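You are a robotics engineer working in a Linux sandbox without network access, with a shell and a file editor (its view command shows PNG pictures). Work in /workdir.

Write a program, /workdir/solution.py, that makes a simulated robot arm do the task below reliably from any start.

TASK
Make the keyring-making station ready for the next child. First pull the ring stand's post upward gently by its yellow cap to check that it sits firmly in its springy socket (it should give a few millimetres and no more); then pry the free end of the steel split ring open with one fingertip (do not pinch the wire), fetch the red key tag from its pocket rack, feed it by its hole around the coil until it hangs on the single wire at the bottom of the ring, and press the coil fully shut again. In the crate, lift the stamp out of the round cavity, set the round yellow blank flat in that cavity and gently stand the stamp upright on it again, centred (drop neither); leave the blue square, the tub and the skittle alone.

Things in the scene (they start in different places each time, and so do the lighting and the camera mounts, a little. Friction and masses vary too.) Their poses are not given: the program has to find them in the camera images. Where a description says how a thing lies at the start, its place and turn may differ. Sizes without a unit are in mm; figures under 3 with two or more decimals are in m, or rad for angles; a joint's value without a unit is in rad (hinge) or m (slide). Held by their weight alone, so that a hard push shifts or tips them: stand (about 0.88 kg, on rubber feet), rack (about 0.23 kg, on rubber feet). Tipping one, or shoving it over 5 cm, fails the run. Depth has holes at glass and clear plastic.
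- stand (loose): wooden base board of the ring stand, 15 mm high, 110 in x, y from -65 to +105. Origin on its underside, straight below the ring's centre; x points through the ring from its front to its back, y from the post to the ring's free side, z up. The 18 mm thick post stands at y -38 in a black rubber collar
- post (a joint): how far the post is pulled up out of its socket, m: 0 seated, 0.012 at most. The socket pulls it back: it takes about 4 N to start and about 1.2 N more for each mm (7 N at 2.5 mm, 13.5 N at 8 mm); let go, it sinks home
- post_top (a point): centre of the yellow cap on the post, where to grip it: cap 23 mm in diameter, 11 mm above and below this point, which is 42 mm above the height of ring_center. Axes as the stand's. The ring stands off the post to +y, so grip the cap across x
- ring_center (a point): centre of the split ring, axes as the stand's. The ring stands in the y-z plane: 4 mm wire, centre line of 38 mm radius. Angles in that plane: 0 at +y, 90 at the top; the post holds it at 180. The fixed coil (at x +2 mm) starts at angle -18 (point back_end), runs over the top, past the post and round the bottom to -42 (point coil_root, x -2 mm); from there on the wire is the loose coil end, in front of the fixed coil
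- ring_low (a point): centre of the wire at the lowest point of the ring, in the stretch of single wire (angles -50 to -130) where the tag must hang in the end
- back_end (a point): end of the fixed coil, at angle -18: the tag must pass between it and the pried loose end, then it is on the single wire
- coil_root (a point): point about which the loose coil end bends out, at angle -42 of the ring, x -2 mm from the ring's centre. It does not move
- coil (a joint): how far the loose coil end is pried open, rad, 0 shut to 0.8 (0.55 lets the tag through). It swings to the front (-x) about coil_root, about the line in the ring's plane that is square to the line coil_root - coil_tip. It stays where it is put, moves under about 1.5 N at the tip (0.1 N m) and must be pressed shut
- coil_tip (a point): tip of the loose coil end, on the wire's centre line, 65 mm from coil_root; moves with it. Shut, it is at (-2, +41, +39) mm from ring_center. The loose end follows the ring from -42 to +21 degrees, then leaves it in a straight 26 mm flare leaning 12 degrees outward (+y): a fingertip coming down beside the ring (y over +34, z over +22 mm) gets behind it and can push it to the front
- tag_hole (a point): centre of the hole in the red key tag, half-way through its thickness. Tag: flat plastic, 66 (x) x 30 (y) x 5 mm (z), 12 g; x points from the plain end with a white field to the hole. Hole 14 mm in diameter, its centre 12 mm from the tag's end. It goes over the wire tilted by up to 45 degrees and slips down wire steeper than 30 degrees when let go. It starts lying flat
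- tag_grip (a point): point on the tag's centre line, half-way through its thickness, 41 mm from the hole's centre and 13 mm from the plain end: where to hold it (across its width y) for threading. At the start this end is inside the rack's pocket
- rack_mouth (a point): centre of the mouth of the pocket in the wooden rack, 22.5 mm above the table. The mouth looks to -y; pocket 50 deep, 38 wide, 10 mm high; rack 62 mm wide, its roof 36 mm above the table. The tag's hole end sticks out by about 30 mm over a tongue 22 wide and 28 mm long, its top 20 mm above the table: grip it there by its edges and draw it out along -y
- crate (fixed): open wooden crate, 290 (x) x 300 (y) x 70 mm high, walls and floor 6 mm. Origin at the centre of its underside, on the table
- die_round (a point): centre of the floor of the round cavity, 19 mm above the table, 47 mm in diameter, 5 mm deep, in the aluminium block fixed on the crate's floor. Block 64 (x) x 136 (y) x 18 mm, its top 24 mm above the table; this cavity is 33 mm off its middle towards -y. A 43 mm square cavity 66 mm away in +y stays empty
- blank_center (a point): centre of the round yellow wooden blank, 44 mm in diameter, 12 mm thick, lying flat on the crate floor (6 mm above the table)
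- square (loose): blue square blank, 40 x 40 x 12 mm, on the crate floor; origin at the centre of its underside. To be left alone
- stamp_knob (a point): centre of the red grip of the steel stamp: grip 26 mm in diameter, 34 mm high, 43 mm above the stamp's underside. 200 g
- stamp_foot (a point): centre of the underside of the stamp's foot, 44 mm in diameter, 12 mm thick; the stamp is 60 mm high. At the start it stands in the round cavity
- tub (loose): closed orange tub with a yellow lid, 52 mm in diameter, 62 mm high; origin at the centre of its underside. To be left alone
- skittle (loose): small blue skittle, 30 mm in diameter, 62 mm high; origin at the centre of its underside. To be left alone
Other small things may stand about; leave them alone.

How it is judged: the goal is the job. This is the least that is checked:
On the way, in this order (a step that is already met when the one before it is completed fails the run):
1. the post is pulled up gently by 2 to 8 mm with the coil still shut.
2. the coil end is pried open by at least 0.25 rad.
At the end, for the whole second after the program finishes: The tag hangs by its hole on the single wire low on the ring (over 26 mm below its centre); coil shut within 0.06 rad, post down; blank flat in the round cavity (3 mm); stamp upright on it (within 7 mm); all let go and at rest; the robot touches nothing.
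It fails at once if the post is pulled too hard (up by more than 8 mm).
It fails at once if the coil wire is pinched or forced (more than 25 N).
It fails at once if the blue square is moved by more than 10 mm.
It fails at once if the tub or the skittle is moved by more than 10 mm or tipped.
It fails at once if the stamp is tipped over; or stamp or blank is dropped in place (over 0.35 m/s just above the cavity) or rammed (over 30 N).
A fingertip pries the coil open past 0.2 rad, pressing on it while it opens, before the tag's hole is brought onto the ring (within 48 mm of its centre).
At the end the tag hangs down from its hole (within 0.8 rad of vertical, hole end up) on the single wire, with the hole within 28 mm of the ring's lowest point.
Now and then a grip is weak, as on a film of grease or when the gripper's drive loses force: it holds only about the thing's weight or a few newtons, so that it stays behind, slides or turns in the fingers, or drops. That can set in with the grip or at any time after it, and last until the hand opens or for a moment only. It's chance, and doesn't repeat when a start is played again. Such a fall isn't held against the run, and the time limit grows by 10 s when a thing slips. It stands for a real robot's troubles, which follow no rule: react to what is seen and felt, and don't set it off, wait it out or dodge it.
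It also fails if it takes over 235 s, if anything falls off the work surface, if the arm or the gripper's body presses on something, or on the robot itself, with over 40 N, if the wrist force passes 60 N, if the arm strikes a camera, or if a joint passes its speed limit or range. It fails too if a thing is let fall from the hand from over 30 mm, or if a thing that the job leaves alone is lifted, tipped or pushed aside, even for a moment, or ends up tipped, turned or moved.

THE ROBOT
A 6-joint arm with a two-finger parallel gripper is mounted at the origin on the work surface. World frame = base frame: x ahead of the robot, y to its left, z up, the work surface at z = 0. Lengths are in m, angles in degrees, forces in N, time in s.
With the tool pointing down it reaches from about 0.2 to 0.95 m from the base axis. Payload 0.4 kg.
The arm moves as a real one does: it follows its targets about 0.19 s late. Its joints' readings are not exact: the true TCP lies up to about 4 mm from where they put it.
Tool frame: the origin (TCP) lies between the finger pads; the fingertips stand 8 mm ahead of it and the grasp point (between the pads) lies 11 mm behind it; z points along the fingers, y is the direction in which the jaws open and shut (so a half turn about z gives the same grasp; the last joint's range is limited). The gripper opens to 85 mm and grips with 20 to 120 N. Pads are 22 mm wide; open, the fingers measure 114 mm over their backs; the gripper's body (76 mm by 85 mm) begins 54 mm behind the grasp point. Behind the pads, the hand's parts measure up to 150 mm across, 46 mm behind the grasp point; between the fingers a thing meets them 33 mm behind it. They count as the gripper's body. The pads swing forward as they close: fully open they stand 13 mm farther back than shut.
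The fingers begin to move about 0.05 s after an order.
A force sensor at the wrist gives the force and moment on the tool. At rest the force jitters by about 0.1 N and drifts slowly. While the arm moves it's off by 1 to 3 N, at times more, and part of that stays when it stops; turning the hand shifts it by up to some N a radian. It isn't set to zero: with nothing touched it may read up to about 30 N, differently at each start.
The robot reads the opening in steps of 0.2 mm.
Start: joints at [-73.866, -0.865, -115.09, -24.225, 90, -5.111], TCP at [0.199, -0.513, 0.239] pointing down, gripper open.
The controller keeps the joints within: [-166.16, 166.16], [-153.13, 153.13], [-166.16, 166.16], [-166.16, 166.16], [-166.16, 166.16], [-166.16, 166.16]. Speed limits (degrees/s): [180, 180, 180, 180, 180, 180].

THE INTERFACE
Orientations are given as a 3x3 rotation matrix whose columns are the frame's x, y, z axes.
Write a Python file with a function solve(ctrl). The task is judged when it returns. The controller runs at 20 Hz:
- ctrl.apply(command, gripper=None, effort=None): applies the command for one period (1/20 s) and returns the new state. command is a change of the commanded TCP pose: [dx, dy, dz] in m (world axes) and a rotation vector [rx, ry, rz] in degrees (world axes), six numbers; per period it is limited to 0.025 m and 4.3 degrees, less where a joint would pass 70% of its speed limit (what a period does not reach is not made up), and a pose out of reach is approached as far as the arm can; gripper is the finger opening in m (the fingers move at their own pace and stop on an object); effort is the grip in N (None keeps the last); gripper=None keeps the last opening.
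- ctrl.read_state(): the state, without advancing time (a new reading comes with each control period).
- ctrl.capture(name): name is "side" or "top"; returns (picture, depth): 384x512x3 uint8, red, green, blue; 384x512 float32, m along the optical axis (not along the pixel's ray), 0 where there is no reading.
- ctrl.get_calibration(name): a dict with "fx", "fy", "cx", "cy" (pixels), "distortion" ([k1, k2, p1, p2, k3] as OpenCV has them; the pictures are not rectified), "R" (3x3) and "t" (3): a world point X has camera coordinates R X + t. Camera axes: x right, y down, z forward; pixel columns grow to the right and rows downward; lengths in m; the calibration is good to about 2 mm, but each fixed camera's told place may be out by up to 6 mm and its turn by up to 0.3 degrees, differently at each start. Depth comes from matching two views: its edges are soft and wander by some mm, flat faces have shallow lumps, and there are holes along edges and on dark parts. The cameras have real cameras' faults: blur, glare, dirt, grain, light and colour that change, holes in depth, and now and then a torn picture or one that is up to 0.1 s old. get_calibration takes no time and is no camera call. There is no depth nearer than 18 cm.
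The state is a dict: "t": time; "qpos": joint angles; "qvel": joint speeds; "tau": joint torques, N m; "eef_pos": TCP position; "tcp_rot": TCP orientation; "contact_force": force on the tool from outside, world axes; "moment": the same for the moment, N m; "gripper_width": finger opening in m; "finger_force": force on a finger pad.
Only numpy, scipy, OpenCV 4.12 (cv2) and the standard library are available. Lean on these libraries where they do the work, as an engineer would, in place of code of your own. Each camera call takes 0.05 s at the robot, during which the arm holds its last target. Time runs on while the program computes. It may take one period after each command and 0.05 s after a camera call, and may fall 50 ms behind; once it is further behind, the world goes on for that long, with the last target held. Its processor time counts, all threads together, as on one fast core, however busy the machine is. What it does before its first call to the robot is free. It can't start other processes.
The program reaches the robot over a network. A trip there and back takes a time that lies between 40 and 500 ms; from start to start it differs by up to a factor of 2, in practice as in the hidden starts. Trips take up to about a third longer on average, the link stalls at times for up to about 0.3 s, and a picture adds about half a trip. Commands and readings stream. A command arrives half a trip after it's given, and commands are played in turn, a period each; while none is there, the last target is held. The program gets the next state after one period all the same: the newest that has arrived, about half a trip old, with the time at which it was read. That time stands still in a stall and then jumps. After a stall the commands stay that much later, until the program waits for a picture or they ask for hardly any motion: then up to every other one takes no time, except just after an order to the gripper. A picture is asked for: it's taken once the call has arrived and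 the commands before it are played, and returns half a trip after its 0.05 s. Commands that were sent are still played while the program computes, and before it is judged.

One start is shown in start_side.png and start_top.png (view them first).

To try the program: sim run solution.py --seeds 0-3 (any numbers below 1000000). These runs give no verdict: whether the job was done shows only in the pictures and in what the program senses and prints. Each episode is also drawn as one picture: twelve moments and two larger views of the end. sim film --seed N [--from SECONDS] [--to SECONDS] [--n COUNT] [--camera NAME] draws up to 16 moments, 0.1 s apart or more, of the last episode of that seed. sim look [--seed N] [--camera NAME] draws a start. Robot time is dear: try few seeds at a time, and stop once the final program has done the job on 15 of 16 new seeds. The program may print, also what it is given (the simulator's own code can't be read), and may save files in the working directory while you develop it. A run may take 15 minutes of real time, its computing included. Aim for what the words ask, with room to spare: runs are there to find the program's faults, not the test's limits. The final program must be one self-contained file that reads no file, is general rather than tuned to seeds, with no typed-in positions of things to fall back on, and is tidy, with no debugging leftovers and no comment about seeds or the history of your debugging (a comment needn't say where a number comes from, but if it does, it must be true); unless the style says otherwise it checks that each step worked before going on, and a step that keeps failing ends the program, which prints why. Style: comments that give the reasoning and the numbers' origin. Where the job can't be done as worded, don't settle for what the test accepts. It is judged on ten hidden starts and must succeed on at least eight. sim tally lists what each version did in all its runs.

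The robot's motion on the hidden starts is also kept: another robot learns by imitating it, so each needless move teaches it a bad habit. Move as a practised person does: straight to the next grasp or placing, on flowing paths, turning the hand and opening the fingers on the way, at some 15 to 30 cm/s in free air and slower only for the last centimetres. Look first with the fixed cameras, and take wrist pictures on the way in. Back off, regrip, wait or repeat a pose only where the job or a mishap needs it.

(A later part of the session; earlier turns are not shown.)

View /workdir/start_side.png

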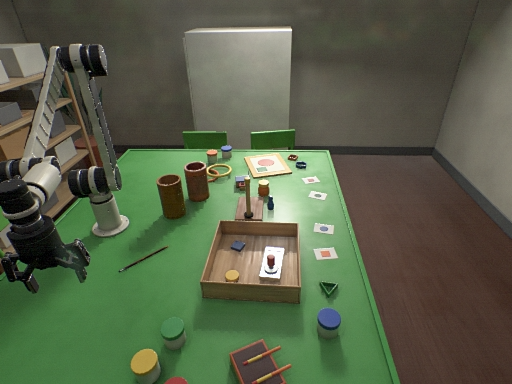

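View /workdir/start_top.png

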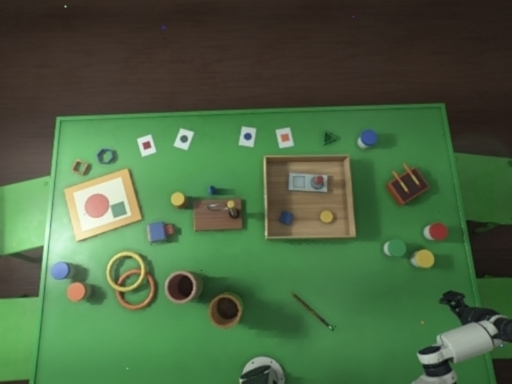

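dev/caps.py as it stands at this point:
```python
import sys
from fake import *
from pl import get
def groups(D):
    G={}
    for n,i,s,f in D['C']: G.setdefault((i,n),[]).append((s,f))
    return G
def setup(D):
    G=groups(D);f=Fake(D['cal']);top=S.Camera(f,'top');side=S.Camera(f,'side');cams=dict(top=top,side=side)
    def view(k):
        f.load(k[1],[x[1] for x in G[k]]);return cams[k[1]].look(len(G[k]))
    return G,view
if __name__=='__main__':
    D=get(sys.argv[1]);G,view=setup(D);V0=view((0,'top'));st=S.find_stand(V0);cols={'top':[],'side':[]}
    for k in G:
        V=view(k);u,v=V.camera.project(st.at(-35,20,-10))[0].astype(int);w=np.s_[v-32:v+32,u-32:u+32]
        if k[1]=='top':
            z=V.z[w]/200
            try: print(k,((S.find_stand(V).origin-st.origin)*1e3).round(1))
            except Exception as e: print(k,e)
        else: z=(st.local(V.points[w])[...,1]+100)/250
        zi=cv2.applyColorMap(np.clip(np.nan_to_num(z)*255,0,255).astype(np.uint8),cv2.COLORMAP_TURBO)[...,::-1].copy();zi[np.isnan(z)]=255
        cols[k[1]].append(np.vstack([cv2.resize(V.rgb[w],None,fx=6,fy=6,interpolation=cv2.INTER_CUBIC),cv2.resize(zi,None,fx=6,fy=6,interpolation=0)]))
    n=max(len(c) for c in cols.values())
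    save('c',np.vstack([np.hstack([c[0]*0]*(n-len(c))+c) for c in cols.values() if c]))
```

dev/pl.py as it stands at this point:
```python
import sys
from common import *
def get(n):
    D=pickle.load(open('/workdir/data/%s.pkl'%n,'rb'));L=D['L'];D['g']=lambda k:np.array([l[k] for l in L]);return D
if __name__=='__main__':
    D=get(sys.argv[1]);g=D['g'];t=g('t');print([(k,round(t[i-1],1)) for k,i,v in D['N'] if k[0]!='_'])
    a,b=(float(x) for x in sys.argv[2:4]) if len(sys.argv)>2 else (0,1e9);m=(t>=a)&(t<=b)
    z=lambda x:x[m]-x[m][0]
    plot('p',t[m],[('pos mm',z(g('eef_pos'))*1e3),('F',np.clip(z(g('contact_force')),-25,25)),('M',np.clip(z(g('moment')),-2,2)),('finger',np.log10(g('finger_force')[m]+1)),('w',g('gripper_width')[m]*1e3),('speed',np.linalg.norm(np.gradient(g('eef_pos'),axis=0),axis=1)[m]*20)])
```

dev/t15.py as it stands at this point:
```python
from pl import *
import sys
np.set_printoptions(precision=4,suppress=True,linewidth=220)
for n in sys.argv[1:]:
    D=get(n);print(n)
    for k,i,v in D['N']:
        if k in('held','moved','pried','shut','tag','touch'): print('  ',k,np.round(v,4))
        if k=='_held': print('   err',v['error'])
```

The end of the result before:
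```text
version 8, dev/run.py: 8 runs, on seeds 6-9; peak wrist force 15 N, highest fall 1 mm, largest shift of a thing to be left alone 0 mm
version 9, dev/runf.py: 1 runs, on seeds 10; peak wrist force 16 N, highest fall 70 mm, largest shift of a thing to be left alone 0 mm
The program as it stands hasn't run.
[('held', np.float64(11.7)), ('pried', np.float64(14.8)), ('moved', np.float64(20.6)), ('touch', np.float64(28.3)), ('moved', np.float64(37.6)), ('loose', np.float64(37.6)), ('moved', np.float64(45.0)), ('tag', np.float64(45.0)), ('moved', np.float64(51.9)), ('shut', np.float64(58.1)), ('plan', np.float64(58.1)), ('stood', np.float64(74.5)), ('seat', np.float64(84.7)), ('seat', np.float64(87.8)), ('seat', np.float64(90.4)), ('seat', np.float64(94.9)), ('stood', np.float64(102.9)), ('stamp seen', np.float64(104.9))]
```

```bash
cd /workdir/dev && cat > endv.py <<'E'
# enlarged last looks of recorded runs
from caps import *
rows=[]
for n in sys.argv[1:]:
    D=get(n);G,view=setup(D);V0=view((0,'top'));st=S.find_stand(V0);cr=S.find_crate(V0);die=S.find_die(V0,cr);V=view(list(G)[-1]);row=[]
    for c in(st.at(0,0,-30),die.at(0,0,30)):
        u,v=V.camera.project(c)[0].astype(int);w=np.s_[v-22:v+22,u-22:u+22];z=V.z[w]/200
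        zi=cv2.applyColorMap(np.clip(np.nan_to_num(z)*255,0,255).astype(np.uint8),cv2.COLORMAP_TURBO)[...,::-1].copy();zi[np.isnan(z)]=255
        row+=[cv2.resize(V.rgb[w]*1.4,None,fx=8,fy=8,interpolation=cv2.INTER_CUBIC),cv2.resize(zi,None,fx=8,fy=8,interpolation=0)]
    rows.append(np.hstack(row))
save('e',np.vstack(rows))
E
python3 endv.py f10
```

View /workdir/pics/e.png

View /workdir/pics/p.png

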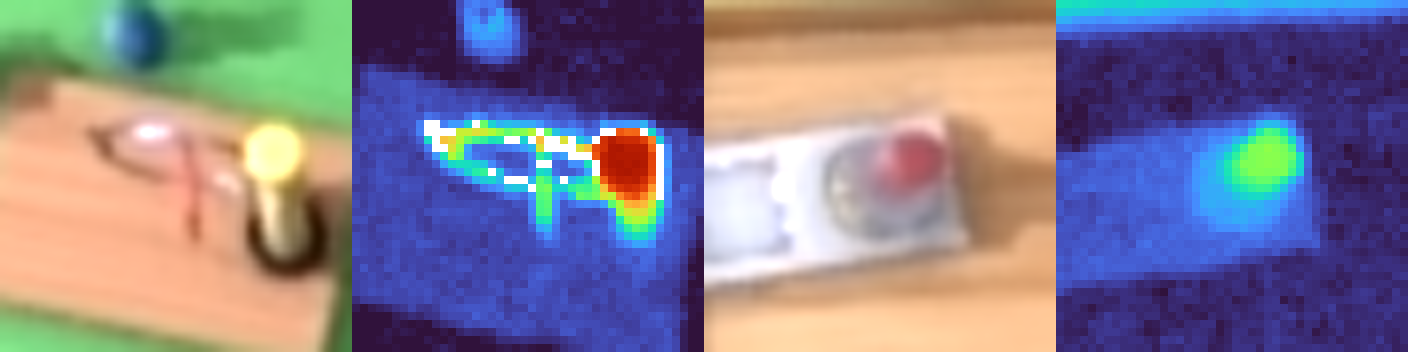

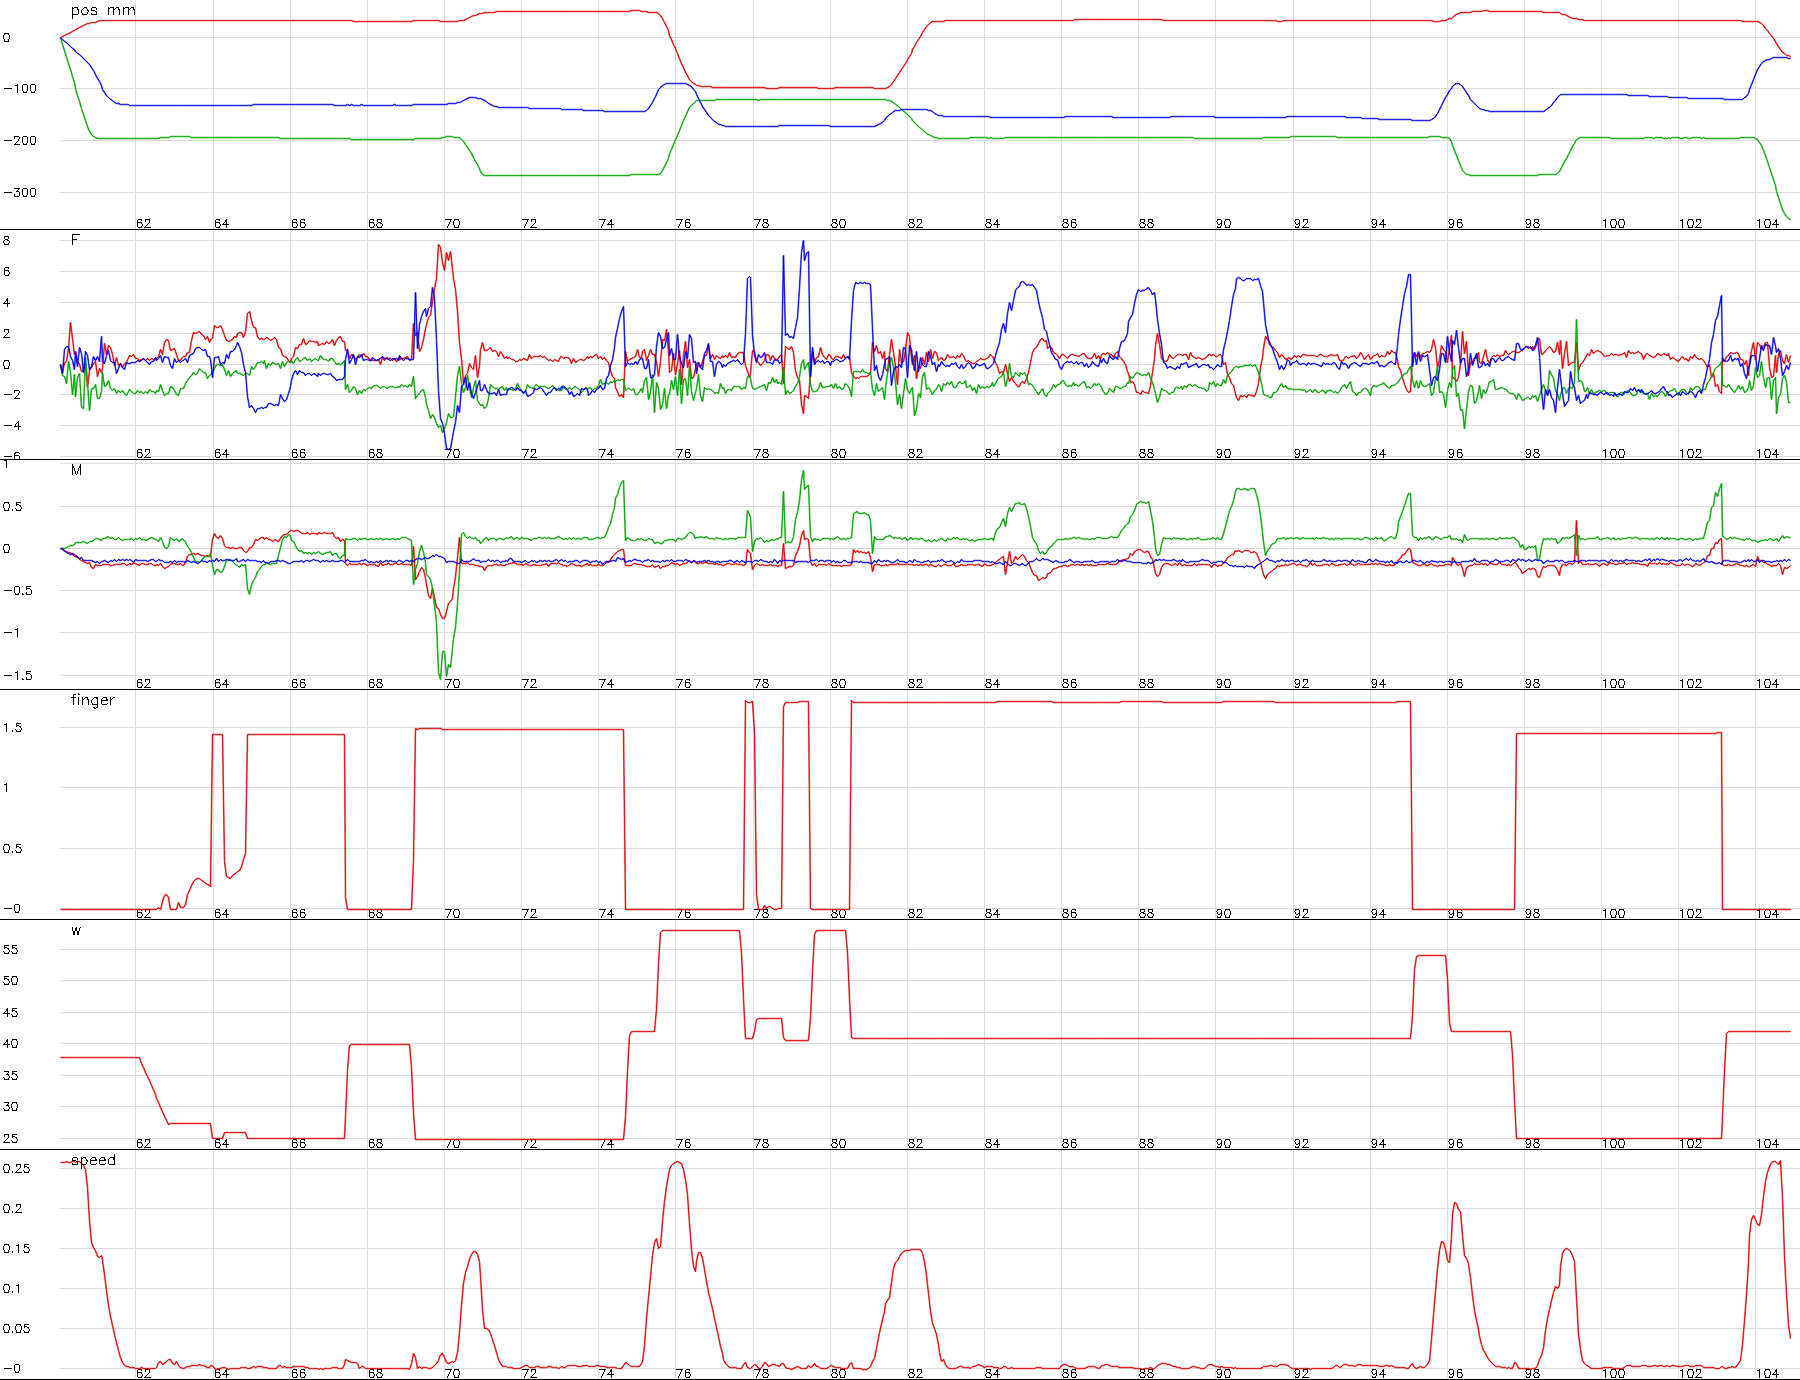

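```bash
cd /workdir/dev && cat > t16.py <<'E'
from pl import *
import sys
np.set_printoptions(precision=2,suppress=True,linewidth=220)
D=get(sys.argv[1]);g=D['g'];t=g('t');a,b=map(float,sys.argv[2:4]);st=int(sys.argv[4])
p=g('eef_pos')*1e3;c=np.cumsum(g('cmd')[:,:3],0)*1e3;I=np.flatnonzero((t>=a)&(t<=b));i0=I[0];c+=p[i0]-c[i0];M=g('moment');R=g('tcp_rot');F=g('contact_force')
print('jaws',R[i0][:,1],p[i0])
for i in I[::st]:
    sf=np.cross(M[i]-M[i0],R[i][:,2])/.2
    print('%.2f'%t[i],'p',p[i]-p[i0],'c',c[i]-p[i0],'side(pad,jaw)',(sf@R[i])[:2],'Fz %.1f'%(F[i,2]-F[i0,2]),'ff %.2f w %.1f'%(g('finger_force')[i],g('gripper_width')[i]*1e3))
E
python3 t16.py f10 62.05 71 2; python3 t16.py f10 97.6 99.8 1;  python3 t15.py f10 | grep err; python3 - <<'E'
import sys;sys.path.insert(0,'/workdir/dev')
from pl import *
D=get('f10')
for k,i,v in D['N']:
    if k in('_plan','_stood','_seat'): print(k,v['error']*1e3,D['L'][i-1]['eef_pos']*1e3)
E
```

```text
jaws [-0.95 -0.32 -0.  ] [ 634.18 -271.     57.76]
62.08 p [0. 0. 0.] c [0. 0. 0.] side(pad,jaw) [0. 0.] Fz 0.0 ff 0.00 w 38.0
62.18 p [-0.03  0.13 -0.09] c [0. 0. 0.] side(pad,jaw) [-0.06 -0.14] Fz 0.2 ff 0.00 w 36.4
62.28 p [-0.04  0.1  -0.11] c [0. 0. 0.] side(pad,jaw) [ 0.02 -0.12] Fz -0.1 ff 0.00 w 35.0
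62.38 p [-0.    0.13 -0.1 ] c [0. 0. 0.] side(pad,jaw) [-0.08 -0.03] Fz -0.0 ff 0.00 w 33.5
62.48 p [-0.02  0.13 -0.11] c [0. 0. 0.] side(pad,jaw) [ 0.06 -0.13] Fz 0.2 ff 0.00 w 32.1
62.58 p [ 0.07  0.25 -0.11] c [0. 0. 0.] side(pad,jaw) [ 0.09 -0.18] Fz 0.2 ff 0.03 w 30.8
62.68 p [ 0.51  1.13 -0.09] c [0. 0. 0.] side(pad,jaw) [ 0.14 -0.2 ] Fz -0.1 ff 0.16 w 29.4
62.78 p [0.87 1.67 0.03] c [0.44 0.15 0.  ] side(pad,jaw) [ 0.34 -0.55] Fz 0.3 ff 0.32 w 28.0
62.88 p [ 1.23  2.76 -0.09] c [0.58 0.2  0.  ] side(pad,jaw) [-0.03 -0.03] Fz -0.3 ff 0.00 w 27.5
62.98 p [ 1.5   3.36 -0.11] c [0.58 0.2  0.  ] side(pad,jaw) [-0.07 -0.17] Fz 0.2 ff 0.00 w 27.5
63.08 p [ 1.01  2.52 -0.44] c [0.58 0.2  0.  ] side(pad,jaw) [ 0.03 -0.21] Fz 0.1 ff 0.14 w 27.5
63.18 p [ 1.01  2.62 -0.59] c [0.58 0.2  0.  ] side(pad,jaw) [ 0.03 -0.07] Fz 0.1 ff 0.04 w 27.5
63.28 p [ 0.99  2.61 -0.63] c [0.58 0.2  0.  ] side(pad,jaw) [-0.09 -0.29] Fz 0.2 ff 0.09 w 27.5
63.38 p [ 0.89  2.34 -0.63] c [0.58 0.2  0.  ] side(pad,jaw) [-0.4  -0.84] Fz 0.3 ff 0.42 w 27.5
63.48 p [ 0.8   1.9  -0.51] c [0.58 0.2  0.  ] side(pad,jaw) [-0.26 -1.36] Fz 0.5 ff 0.69 w 27.5
63.58 p [ 0.62  1.51 -0.52] c [0.58 0.2  0.  ] side(pad,jaw) [-0.22 -1.59] Fz 0.9 ff 0.78 w 27.5
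63.68 p [ 0.4   1.04 -0.53] c [0.58 0.2  0.  ] side(pad,jaw) [-0.12 -1.47] Fz 0.8 ff 0.73 w 27.5
63.78 p [ 0.26  0.65 -0.48] c [0.58 0.2  0.  ] side(pad,jaw) [-0.16 -1.22] Fz 0.7 ff 0.64 w 27.5
63.88 p [ 0.2   0.43 -0.45] c [0.58 0.2  0.  ] side(pad,jaw) [-0.16 -1.08] Fz 0.3 ff 0.57 w 27.5
63.98 p [ 0.53  0.43 -0.13] c [0.58 0.2  0.  ] side(pad,jaw) [-0.9  -2.08] Fz -1.0 ff 26.58 w 25.1
64.08 p [ 0.54  0.44 -0.19] c [0.58 0.2  0.  ] side(pad,jaw) [-0.94 -2.33] Fz 0.2 ff 26.80 w 25.1
64.18 p [ 0.52  0.45 -0.2 ] c [0.58 0.2  0.3 ] side(pad,jaw) [-1.   -2.55] Fz -0.2 ff 26.81 w 25.1
64.28 p [ 0.43  0.39 -0.3 ] c [0.58 0.2  1.8 ] side(pad,jaw) [-0.56 -1.99] Fz -0.2 ff 1.46 w 26.1
64.38 p [ 0.43  0.3  -0.24] c [0.58 0.2  1.8 ] side(pad,jaw) [-0.55 -1.64] Fz 0.2 ff 0.81 w 26.1
64.48 p [ 0.41  0.39 -0.26] c [0.58 0.2  1.8 ] side(pad,jaw) [-0.56 -1.68] Fz 0.6 ff 0.88 w 26.1
64.58 p [ 0.35  0.36 -0.27] c [0.58 0.2  1.8 ] side(pad,jaw) [-0.43 -1.89] Fz 1.0 ff 1.00 w 26.1
64.68 p [ 0.36  0.41 -0.24] c [0.58 0.2  1.8 ] side(pad,jaw) [-0.44 -2.01] Fz 0.9 ff 1.07 w 26.1
64.78 p [ 0.22  0.34 -0.1 ] c [0.58 0.2  1.8 ] side(pad,jaw) [-0.32 -1.85] Fz -0.2 ff 1.56 w 26.1
64.88 p [0.22 0.47 0.08] c [0.58 0.2  1.8 ] side(pad,jaw) [ 0.21 -3.11] Fz -2.3 ff 26.86 w 25.1
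64.98 p [0.15 0.49 0.18] c [0.58 0.2  1.8 ] side(pad,jaw) [-0.11 -2.97] Fz -2.9 ff 26.86 w 25.1
65.08 p [0.11 0.47 0.47] c [0.58 0.2  1.8 ] side(pad,jaw) [-0.68 -2.71] Fz -3.3 ff 26.82 w 25.1
65.18 p [0.15 0.51 0.74] c [0.58 0.2  1.8 ] side(pad,jaw) [-0.9 -2.3] Fz -3.1 ff 26.81 w 25.1
65.28 p [0.14 0.47 1.01] c [0.58 0.2  1.4 ] side(pad,jaw) [-1.02 -2.04] Fz -3.1 ff 26.81 w 25.1
65.38 p [0.2  0.43 1.24] c [0.58 0.2  0.6 ] side(pad,jaw) [-1.05 -1.96] Fz -3.0 ff 26.81 w 25.1
65.48 p [0.17 0.39 1.27] c [ 0.58  0.2  -0.  ] side(pad,jaw) [-0.91 -1.98] Fz -2.8 ff 26.82 w 25.1
65.58 p [0.2  0.39 1.29] c [ 0.58  0.2  -0.  ] side(pad,jaw) [-0.96 -1.93] Fz -2.8 ff 26.82 w 25.1
65.68 p [0.28 0.34 1.38] c [ 0.58  0.2  -0.  ] side(pad,jaw) [-0.96 -1.47] Fz -2.9 ff 26.80 w 25.1
65.78 p [0.52 0.12 1.62] c [ 0.58  0.2  -0.  ] side(pad,jaw) [-1.65 -0.67] Fz -2.4 ff 26.76 w 25.1
65.88 p [0.73 0.04 1.81] c [ 0.58  0.2  -0.  ] side(pad,jaw) [-1.72 -0.58] Fz -2.5 ff 26.74 w 25.1
65.98 p [ 0.9  -0.05  1.8 ] c [ 0.58  0.2  -0.  ] side(pad,jaw) [-1.99 -0.52] Fz -1.6 ff 26.81 w 25.1
66.08 p [ 1.03 -0.06  1.57] c [ 0.58  0.2  -0.  ] side(pad,jaw) [-1.84 -0.89] Fz -0.8 ff 26.85 w 25.1
66.18 p [ 1.02 -0.05  1.19] c [ 0.58  0.2  -0.  ] side(pad,jaw) [-1.71 -1.33] Fz -0.8 ff 26.87 w 25.1
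66.28 p [1.   0.01 0.84] c [ 0.58  0.2  -0.  ] side(pad,jaw) [-1.52 -1.33] Fz -0.8 ff 26.87 w 25.1
66.38 p [0.93 0.06 0.55] c [ 0.58  0.2  -0.  ] side(pad,jaw) [-1.49 -1.45] Fz -0.9 ff 26.87 w 25.1
66.48 p [0.91 0.04 0.38] c [ 0.58  0.2  -0.  ] side(pad,jaw) [-1.42 -1.42] Fz -0.8 ff 26.87 w 25.1
66.58 p [0.87 0.04 0.28] c [ 0.58  0.2  -0.  ] side(pad,jaw) [-1.5  -1.41] Fz -0.8 ff 26.87 w 25.1
66.68 p [0.89 0.04 0.28] c [ 0.58  0.2  -0.  ] side(pad,jaw) [-1.46 -1.43] Fz -1.0 ff 26.87 w 25.1
66.78 p [0.89 0.04 0.27] c [ 0.58  0.2  -0.  ] side(pad,jaw) [-1.47 -1.51] Fz -0.9 ff 26.87 w 25.1
66.88 p [0.89 0.05 0.28] c [ 0.58  0.2  -0.  ] side(pad,jaw) [-1.51 -1.52] Fz -0.8 ff 26.88 w 25.1
66.98 p [0.91 0.06 0.3 ] c [ 0.58  0.2  -0.  ] side(pad,jaw) [-1.52 -1.42] Fz -0.9 ff 26.88 w 25.1
67.08 p [0.87 0.05 0.22] c [ 0.58  0.2  -0.  ] side(pad,jaw) [-1.47 -1.63] Fz -1.0 ff 26.87 w 25.1
67.18 p [0.73 0.15 0.13] c [ 0.58  0.2  -0.  ] side(pad,jaw) [-1.19 -1.41] Fz -1.3 ff 26.87 w 25.1
67.28 p [0.71 0.16 0.07] c [ 0.58  0.2  -0.  ] side(pad,jaw) [-0.95 -1.63] Fz -1.2 ff 26.86 w 25.1
67.38 p [0.69 0.17 0.03] c [ 0.58  0.2  -0.  ] side(pad,jaw) [-1.06 -1.5 ] Fz -1.0 ff 26.86 w 25.1
67.48 p [ 0.35 -0.95  0.21] c [ 0.58  0.2  -0.  ] side(pad,jaw) [ 0.07 -0.08] Fz 0.8 ff 0.00 w 35.9
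67.58 p [-0.03 -1.84  0.21] c [ 0.58  0.2  -0.  ] side(pad,jaw) [ 0.01 -0.13] Fz 0.1 ff 0.00 w 40.1
67.68 p [-0.36 -2.53  0.19] c [ 0.58  0.2  -0.  ] side(pad,jaw) [-0.04 -0.1 ] Fz -0.2 ff 0.00 w 40.1
67.78 p [-0.66 -3.15  0.19] c [ 0.58  0.2  -0.  ] side(pad,jaw) [-0.09 -0.09] Fz 0.2 ff 0.00 w 40.1
67.88 p [-0.55 -2.82  0.14] c [ 0.58  0.2  -0.  ] side(pad,jaw) [-0.1  -0.07] Fz 0.0 ff 0.00 w 40.1
67.98 p [-0.49 -2.71  0.14] c [ 0.58  0.2  -0.  ] side(pad,jaw) [ 0.02 -0.1 ] Fz 0.1 ff 0.00 w 40.1
68.08 p [-0.45 -2.66  0.2 ] c [ 0.58  0.2  -0.  ] side(pad,jaw) [-0.02 -0.09] Fz 0.0 ff 0.00 w 40.1
68.18 p [-0.44 -2.65  0.17] c [ 0.58  0.2  -0.  ] side(pad,jaw) [-0.03 -0.12] Fz 0.1 ff 0.00 w 40.1
68.28 p [-0.47 -2.71  0.17] c [ 0.58  0.2  -0.  ] side(pad,jaw) [ 0.08 -0.1 ] Fz 0.1 ff 0.00 w 40.1
68.38 p [-0.43 -2.68  0.17] c [ 0.58  0.2  -0.  ] side(pad,jaw) [ 0.04 -0.12] Fz 0.3 ff 0.00 w 40.1
68.48 p [-0.47 -2.7   0.17] c [ 0.58  0.2  -0.  ] side(pad,jaw) [-0.06 -0.07] Fz 0.2 ff 0.00 w 40.1
68.58 p [-0.47 -2.69  0.18] c [ 0.58  0.2  -0.  ] side(pad,jaw) [-0.  -0.1] Fz 0.1 ff 0.00 w 40.1
68.68 p [-0.42 -2.72  0.21] c [ 0.58  0.2  -0.  ] side(pad,jaw) [-0.06 -0.13] Fz 0.1 ff 0.00 w 40.1
68.78 p [-0.46 -2.7   0.16] c [ 0.58  0.2  -0.  ] side(pad,jaw) [-0.01 -0.08] Fz 0.0 ff 0.00 w 40.1
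68.88 p [-0.48 -2.69  0.17] c [ 0.58  0.2  -0.  ] side(pad,jaw) [-0.12 -0.05] Fz 0.2 ff 0.00 w 40.1
68.98 p [-0.45 -2.65  0.16] c [0.58 0.2  0.26] side(pad,jaw) [-0.02 -0.03] Fz 0.1 ff 0.00 w 40.1
69.08 p [-0.45 -2.68  0.15] c [0.58 0.2  0.26] side(pad,jaw) [ 0.   -0.14] Fz 0.1 ff 0.00 w 40.1
69.18 p [-0.01 -2.15  0.31] c [0.58 0.2  0.26] side(pad,jaw) [-0.15 -2.96] Fz 0.1 ff 1.59 w 29.3
69.28 p [ 0.78 -1.03  0.65] c [0.58 0.2  0.26] side(pad,jaw) [ 1.14 -1.21] Fz 0.8 ff 29.70 w 25.0
69.38 p [ 0.75 -1.36  0.68] c [0.58 0.2  0.31] side(pad,jaw) [ 0.27 -0.42] Fz 2.9 ff 29.86 w 25.0
69.48 p [ 0.71 -1.23  0.65] c [0.58 0.2  1.12] side(pad,jaw) [ 1.19 -1.15] Fz 3.4 ff 29.88 w 25.0
69.58 p [ 0.74 -0.99  0.65] c [0.58 0.2  3.31] side(pad,jaw) [ 2.45 -1.56] Fz 3.4 ff 29.87 w 25.0
69.68 p [ 0.66 -1.1   0.63] c [0.61 0.08 6.09] side(pad,jaw) [ 2.28 -2.38] Fz 4.7 ff 30.04 w 25.0
69.78 p [ 0.31 -0.86  0.76] c [ 0.78 -0.58  8.19] side(pad,jaw) [ 3.96 -3.93] Fz 1.4 ff 29.89 w 25.0
69.88 p [-0.18  0.07  1.03] c [ 1.08 -1.82  9.48] side(pad,jaw) [ 5.43 -6.98] Fz -3.7 ff 29.84 w 25.0
69.98 p [-0.5   1.92  1.6 ] c [ 1.43 -3.24 10.53] side(pad,jaw) [ 5.16 -5.35] Fz -4.7 ff 29.57 w 25.0
70.08 p [-0.75  2.42  2.26] c [ 1.8  -4.73 11.57] side(pad,jaw) [ 4.59 -6.39] Fz -5.7 ff 29.66 w 25.0
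70.18 p [-0.63  2.33  3.1 ] c [ 2.62 -8.08 12.47] side(pad,jaw) [ 3.96 -5.56] Fz -5.0 ff 29.66 w 25.0
70.28 p [-0.5   1.82  3.82] c [  4.8  -16.93  12.92] side(pad,jaw) [ 2.33 -4.79] Fz -4.0 ff 29.60 w 25.0
70.38 p [-0.02  0.29  5.22] c [  8.14 -30.49  13.  ] side(pad,jaw) [-0.93 -2.43] Fz -3.3 ff 29.47 w 25.0
70.48 p [ 0.98 -6.79  9.02] c [ 11.73 -45.06  13.  ] side(pad,jaw) [-0.18  0.23] Fz -1.5 ff 29.37 w 25.0
70.58 p [  5.08 -17.26  13.57] c [ 15.18 -59.05  12.8 ] side(pad,jaw) [-0.12 -0.08] Fz -1.9 ff 29.39 w 25.0
70.68 p [  8.23 -30.57  14.2 ] c [ 17.59 -68.84  11.17] side(pad,jaw) [-0.01 -0.04] Fz -2.1 ff 29.39 w 25.0
70.78 p [ 11.44 -44.91  13.81] c [ 18.39 -72.12   7.29] side(pad,jaw) [ 0.02 -0.  ] Fz -2.0 ff 29.39 w 25.0
70.88 p [ 14.06 -58.94  12.92] c [ 18.44 -72.32   2.36] side(pad,jaw) [ 0.1  -0.15] Fz -1.2 ff 29.39 w 25.0
70.98 p [ 14.89 -70.32  10.85] c [ 18.44 -72.32  -2.09] side(pad,jaw) [ 0.11 -0.18] Fz -1.9 ff 29.36 w 25.0
jaws [-0.95 -0.32  0.  ] [ 652.53 -343.36   44.68]
97.63 p [0. 0. 0.] c [0. 0. 0.] side(pad,jaw) [0. 0.] Fz 0.0 ff 0.00 w 42.0
97.68 p [ 0.01 -0.04  0.06] c [0. 0. 0.] side(pad,jaw) [-0.07  0.01] Fz -0.0 ff 0.00 w 38.5
97.73 p [0.04 0.05 0.03] c [0. 0. 0.] side(pad,jaw) [-0.17  0.02] Fz -0.1 ff 0.00 w 31.2
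97.78 p [0.55 0.52 0.2 ] c [0. 0. 0.] side(pad,jaw) [-0.04 -0.13] Fz 1.0 ff 27.26 w 25.1
97.83 p [0.55 0.57 0.18] c [0. 0. 0.] side(pad,jaw) [ 0.19 -0.13] Fz 1.0 ff 27.36 w 25.1
97.88 p [0.57 0.62 0.21] c [0. 0. 0.] side(pad,jaw) [ 0.42 -0.39] Fz 0.6 ff 27.34 w 25.1
97.93 p [0.55 0.68 0.17] c [ 0.   -0.    0.05] side(pad,jaw) [ 0.57 -0.16] Fz 0.5 ff 27.34 w 25.1
97.98 p [0.58 0.69 0.16] c [ 0.  -0.   0.3] side(pad,jaw) [ 0.58 -0.51] Fz 0.7 ff 27.34 w 25.1
98.03 p [0.56 0.62 0.2 ] c [ 0.   -0.    0.86] side(pad,jaw) [ 0.49 -0.5 ] Fz 0.8 ff 27.33 w 25.1
98.08 p [0.55 0.62 0.2 ] c [ 0.  -0.   1.8] side(pad,jaw) [ 0.34 -0.4 ] Fz 0.7 ff 27.33 w 25.1
98.13 p [0.55 0.59 0.2 ] c [ 0.   -0.    3.05] side(pad,jaw) [ 0.39 -0.41] Fz 0.8 ff 27.33 w 25.1
98.18 p [0.56 0.62 0.2 ] c [ 0.   -0.    4.59] side(pad,jaw) [ 0.36 -0.4 ] Fz 0.6 ff 27.33 w 25.1
98.23 p [0.55 0.61 0.21] c [ 0.   -0.    6.51] side(pad,jaw) [ 0.34 -0.45] Fz 0.7 ff 27.33 w 25.1
98.28 p [0.56 0.61 0.22] c [ 0.   -0.    9.07] side(pad,jaw) [ 0.38 -0.34] Fz 0.9 ff 27.33 w 25.1
98.33 p [0.54 0.72 0.2 ] c [ 0.   -0.   12.46] side(pad,jaw) [ 1.05 -0.96] Fz 1.4 ff 27.41 w 25.1
98.38 p [0.26 0.9  0.18] c [ 0.   -0.   16.65] side(pad,jaw) [ 1.08 -0.96] Fz 0.2 ff 27.35 w 25.1
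98.43 p [-0.49  1.33  0.16] c [-0.04  0.18 21.25] side(pad,jaw) [ 0.43 -0.32] Fz -2.0 ff 27.18 w 25.1
98.48 p [-1.1   1.67  0.76] c [-0.26  1.05 25.61] side(pad,jaw) [0.05 0.04] Fz -3.3 ff 27.13 w 25.1
98.53 p [-1.33  1.69  2.71] c [-0.8   3.26 29.09] side(pad,jaw) [ 0.14 -0.01] Fz -2.0 ff 27.12 w 25.1
98.58 p [-1.5   1.74  5.61] c [-1.78  7.21 31.38] side(pad,jaw) [ 0.04 -0.02] Fz -2.3 ff 27.12 w 25.1
98.63 p [-1.8   1.85  9.06] c [-3.15 12.8  32.55] side(pad,jaw) [ 0.05 -0.04] Fz -2.0 ff 27.12 w 25.1
98.68 p [-2.08  2.04 13.06] c [-4.8  19.51 32.94] side(pad,jaw) [ 0.01 -0.01] Fz -2.5 ff 27.12 w 25.1
98.73 p [-2.23  2.12 17.64] c [-6.58 26.7  33.  ] side(pad,jaw) [ 0.05 -0.05] Fz -2.7 ff 27.12 w 25.1
98.78 p [-2.18  2.04 22.68] c [-8.37 33.98 33.  ] side(pad,jaw) [0.05 0.01] Fz -3.4 ff 27.13 w 25.1
98.83 p [-1.64  3.28 27.89] c [-10.16  41.27  33.  ] side(pad,jaw) [ 0.39 -0.2 ] Fz -1.9 ff 27.14 w 25.1
98.88 p [-1.79  6.86 31.51] c [-11.96  48.55  33.  ] side(pad,jaw) [0.62 0.01] Fz -0.7 ff 27.15 w 25.1
98.93 p [-3.17 12.41 32.86] c [-13.7   55.64  33.  ] side(pad,jaw) [ 0.24 -0.11] Fz -1.2 ff 27.15 w 25.1
98.98 p [-5.05 19.17 32.94] c [-15.27  62.01  33.  ] side(pad,jaw) [-0.05  0.02] Fz -2.2 ff 27.14 w 25.1
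99.03 p [-6.82 26.36 32.8 ] c [-16.5   67.02  33.  ] side(pad,jaw) [-0.05  0.01] Fz -3.1 ff 27.13 w 25.1
99.08 p [-8.49 33.69 32.76] c [-17.31  70.28  33.  ] side(pad,jaw) [-0.    0.08] Fz -2.9 ff 27.13 w 25.1
99.13 p [-10.1   41.05  32.8 ] c [-17.71  71.91  33.  ] side(pad,jaw) [-0.08 -0.04] Fz -2.7 ff 27.13 w 25.1
99.18 p [-11.67  48.37  32.79] c [-17.84  72.44  33.  ] side(pad,jaw) [-0.12  0.03] Fz -0.8 ff 27.13 w 25.1
99.23 p [-12.99  55.52  32.82] c [-17.86  72.52  33.  ] side(pad,jaw) [-0.06  0.11] Fz -1.6 ff 27.13 w 25.1
99.28 p [-13.85  62.43  32.82] c [-17.86  72.52  33.  ] side(pad,jaw) [-0.25  0.13] Fz -1.9 ff 27.13 w 25.1
99.33 p [-13.96  68.92  32.86] c [-17.86  72.52  33.  ] side(pad,jaw) [-2.16 -1.83] Fz -2.7 ff 27.11 w 25.1
99.38 p [-15.18  71.23  32.87] c [-17.86  72.52  33.  ] side(pad,jaw) [-0.16  0.1 ] Fz -2.3 ff 27.10 w 25.1
99.43 p [-15.89  72.78  32.91] c [-17.86  72.52  33.  ] side(pad,jaw) [-0.18 -0.11] Fz -2.9 ff 27.10 w 25.1
99.48 p [-16.45  73.33  32.97] c [-17.86  72.52  33.  ] side(pad,jaw) [-0.07 -0.03] Fz -2.7 ff 27.10 w 25.1
99.53 p [-16.87  73.34  33.01] c [-17.86  72.52  33.  ] side(pad,jaw) [-0.02 -0.06] Fz -2.7 ff 27.10 w 25.1
99.58 p [-17.15  73.32  33.03] c [-17.86  72.52  33.  ] side(pad,jaw) [-0.06 -0.07] Fz -2.3 ff 27.10 w 25.1
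99.63 p [-17.36  73.17  33.01] c [-17.86  72.52  33.  ] side(pad,jaw) [-0.12 -0.02] Fz -2.6 ff 27.10 w 25.1
99.68 p [-17.51  73.08  32.97] c [-17.86  72.52  33.  ] side(pad,jaw) [-0.04 -0.01] Fz -2.2 ff 27.10 w 25.1
99.73 p [-17.53  73.03  33.  ] c [-17.86  72.52  33.  ] side(pad,jaw) [-0.06 -0.03] Fz -2.2 ff 27.10 w 25.1
99.78 p [-17.56  73.05  32.97] c [-17.86  72.52  32.67] side(pad,jaw) [-0.05 -0.02] Fz -2.3 ff 27.10 w 25.1
   err [ 0.0021 -0.0059  0.002 ]
_plan [ 2.06568455 -5.89636101  2.14210883] [652.74005619 129.8426777  158.53854937]
_stood [ 1.4819621  -6.0965399   2.14210883] [ 652.86744939 -343.57272801   45.81580793]
_seat [ 1.4819621  -6.0965399   2.14210883] [ 635.38786584 -270.61226375   33.74133163]
_seat [ 1.4819621  -6.0965399   2.14210883] [ 636.82713493 -270.48389198   33.65872935]
_seat [ 1.4819621  -6.0965399   2.14210883] [ 635.12390285 -270.79208253   33.90304437]
_seat [ 1.4819621  -6.0965399   2.14210883] [ 635.50106321 -269.18871939   29.15369942]
_stood [ 1.4819621  -6.0965399   2.14210883] [ 635.09589002 -271.10582796   69.98597594]
```

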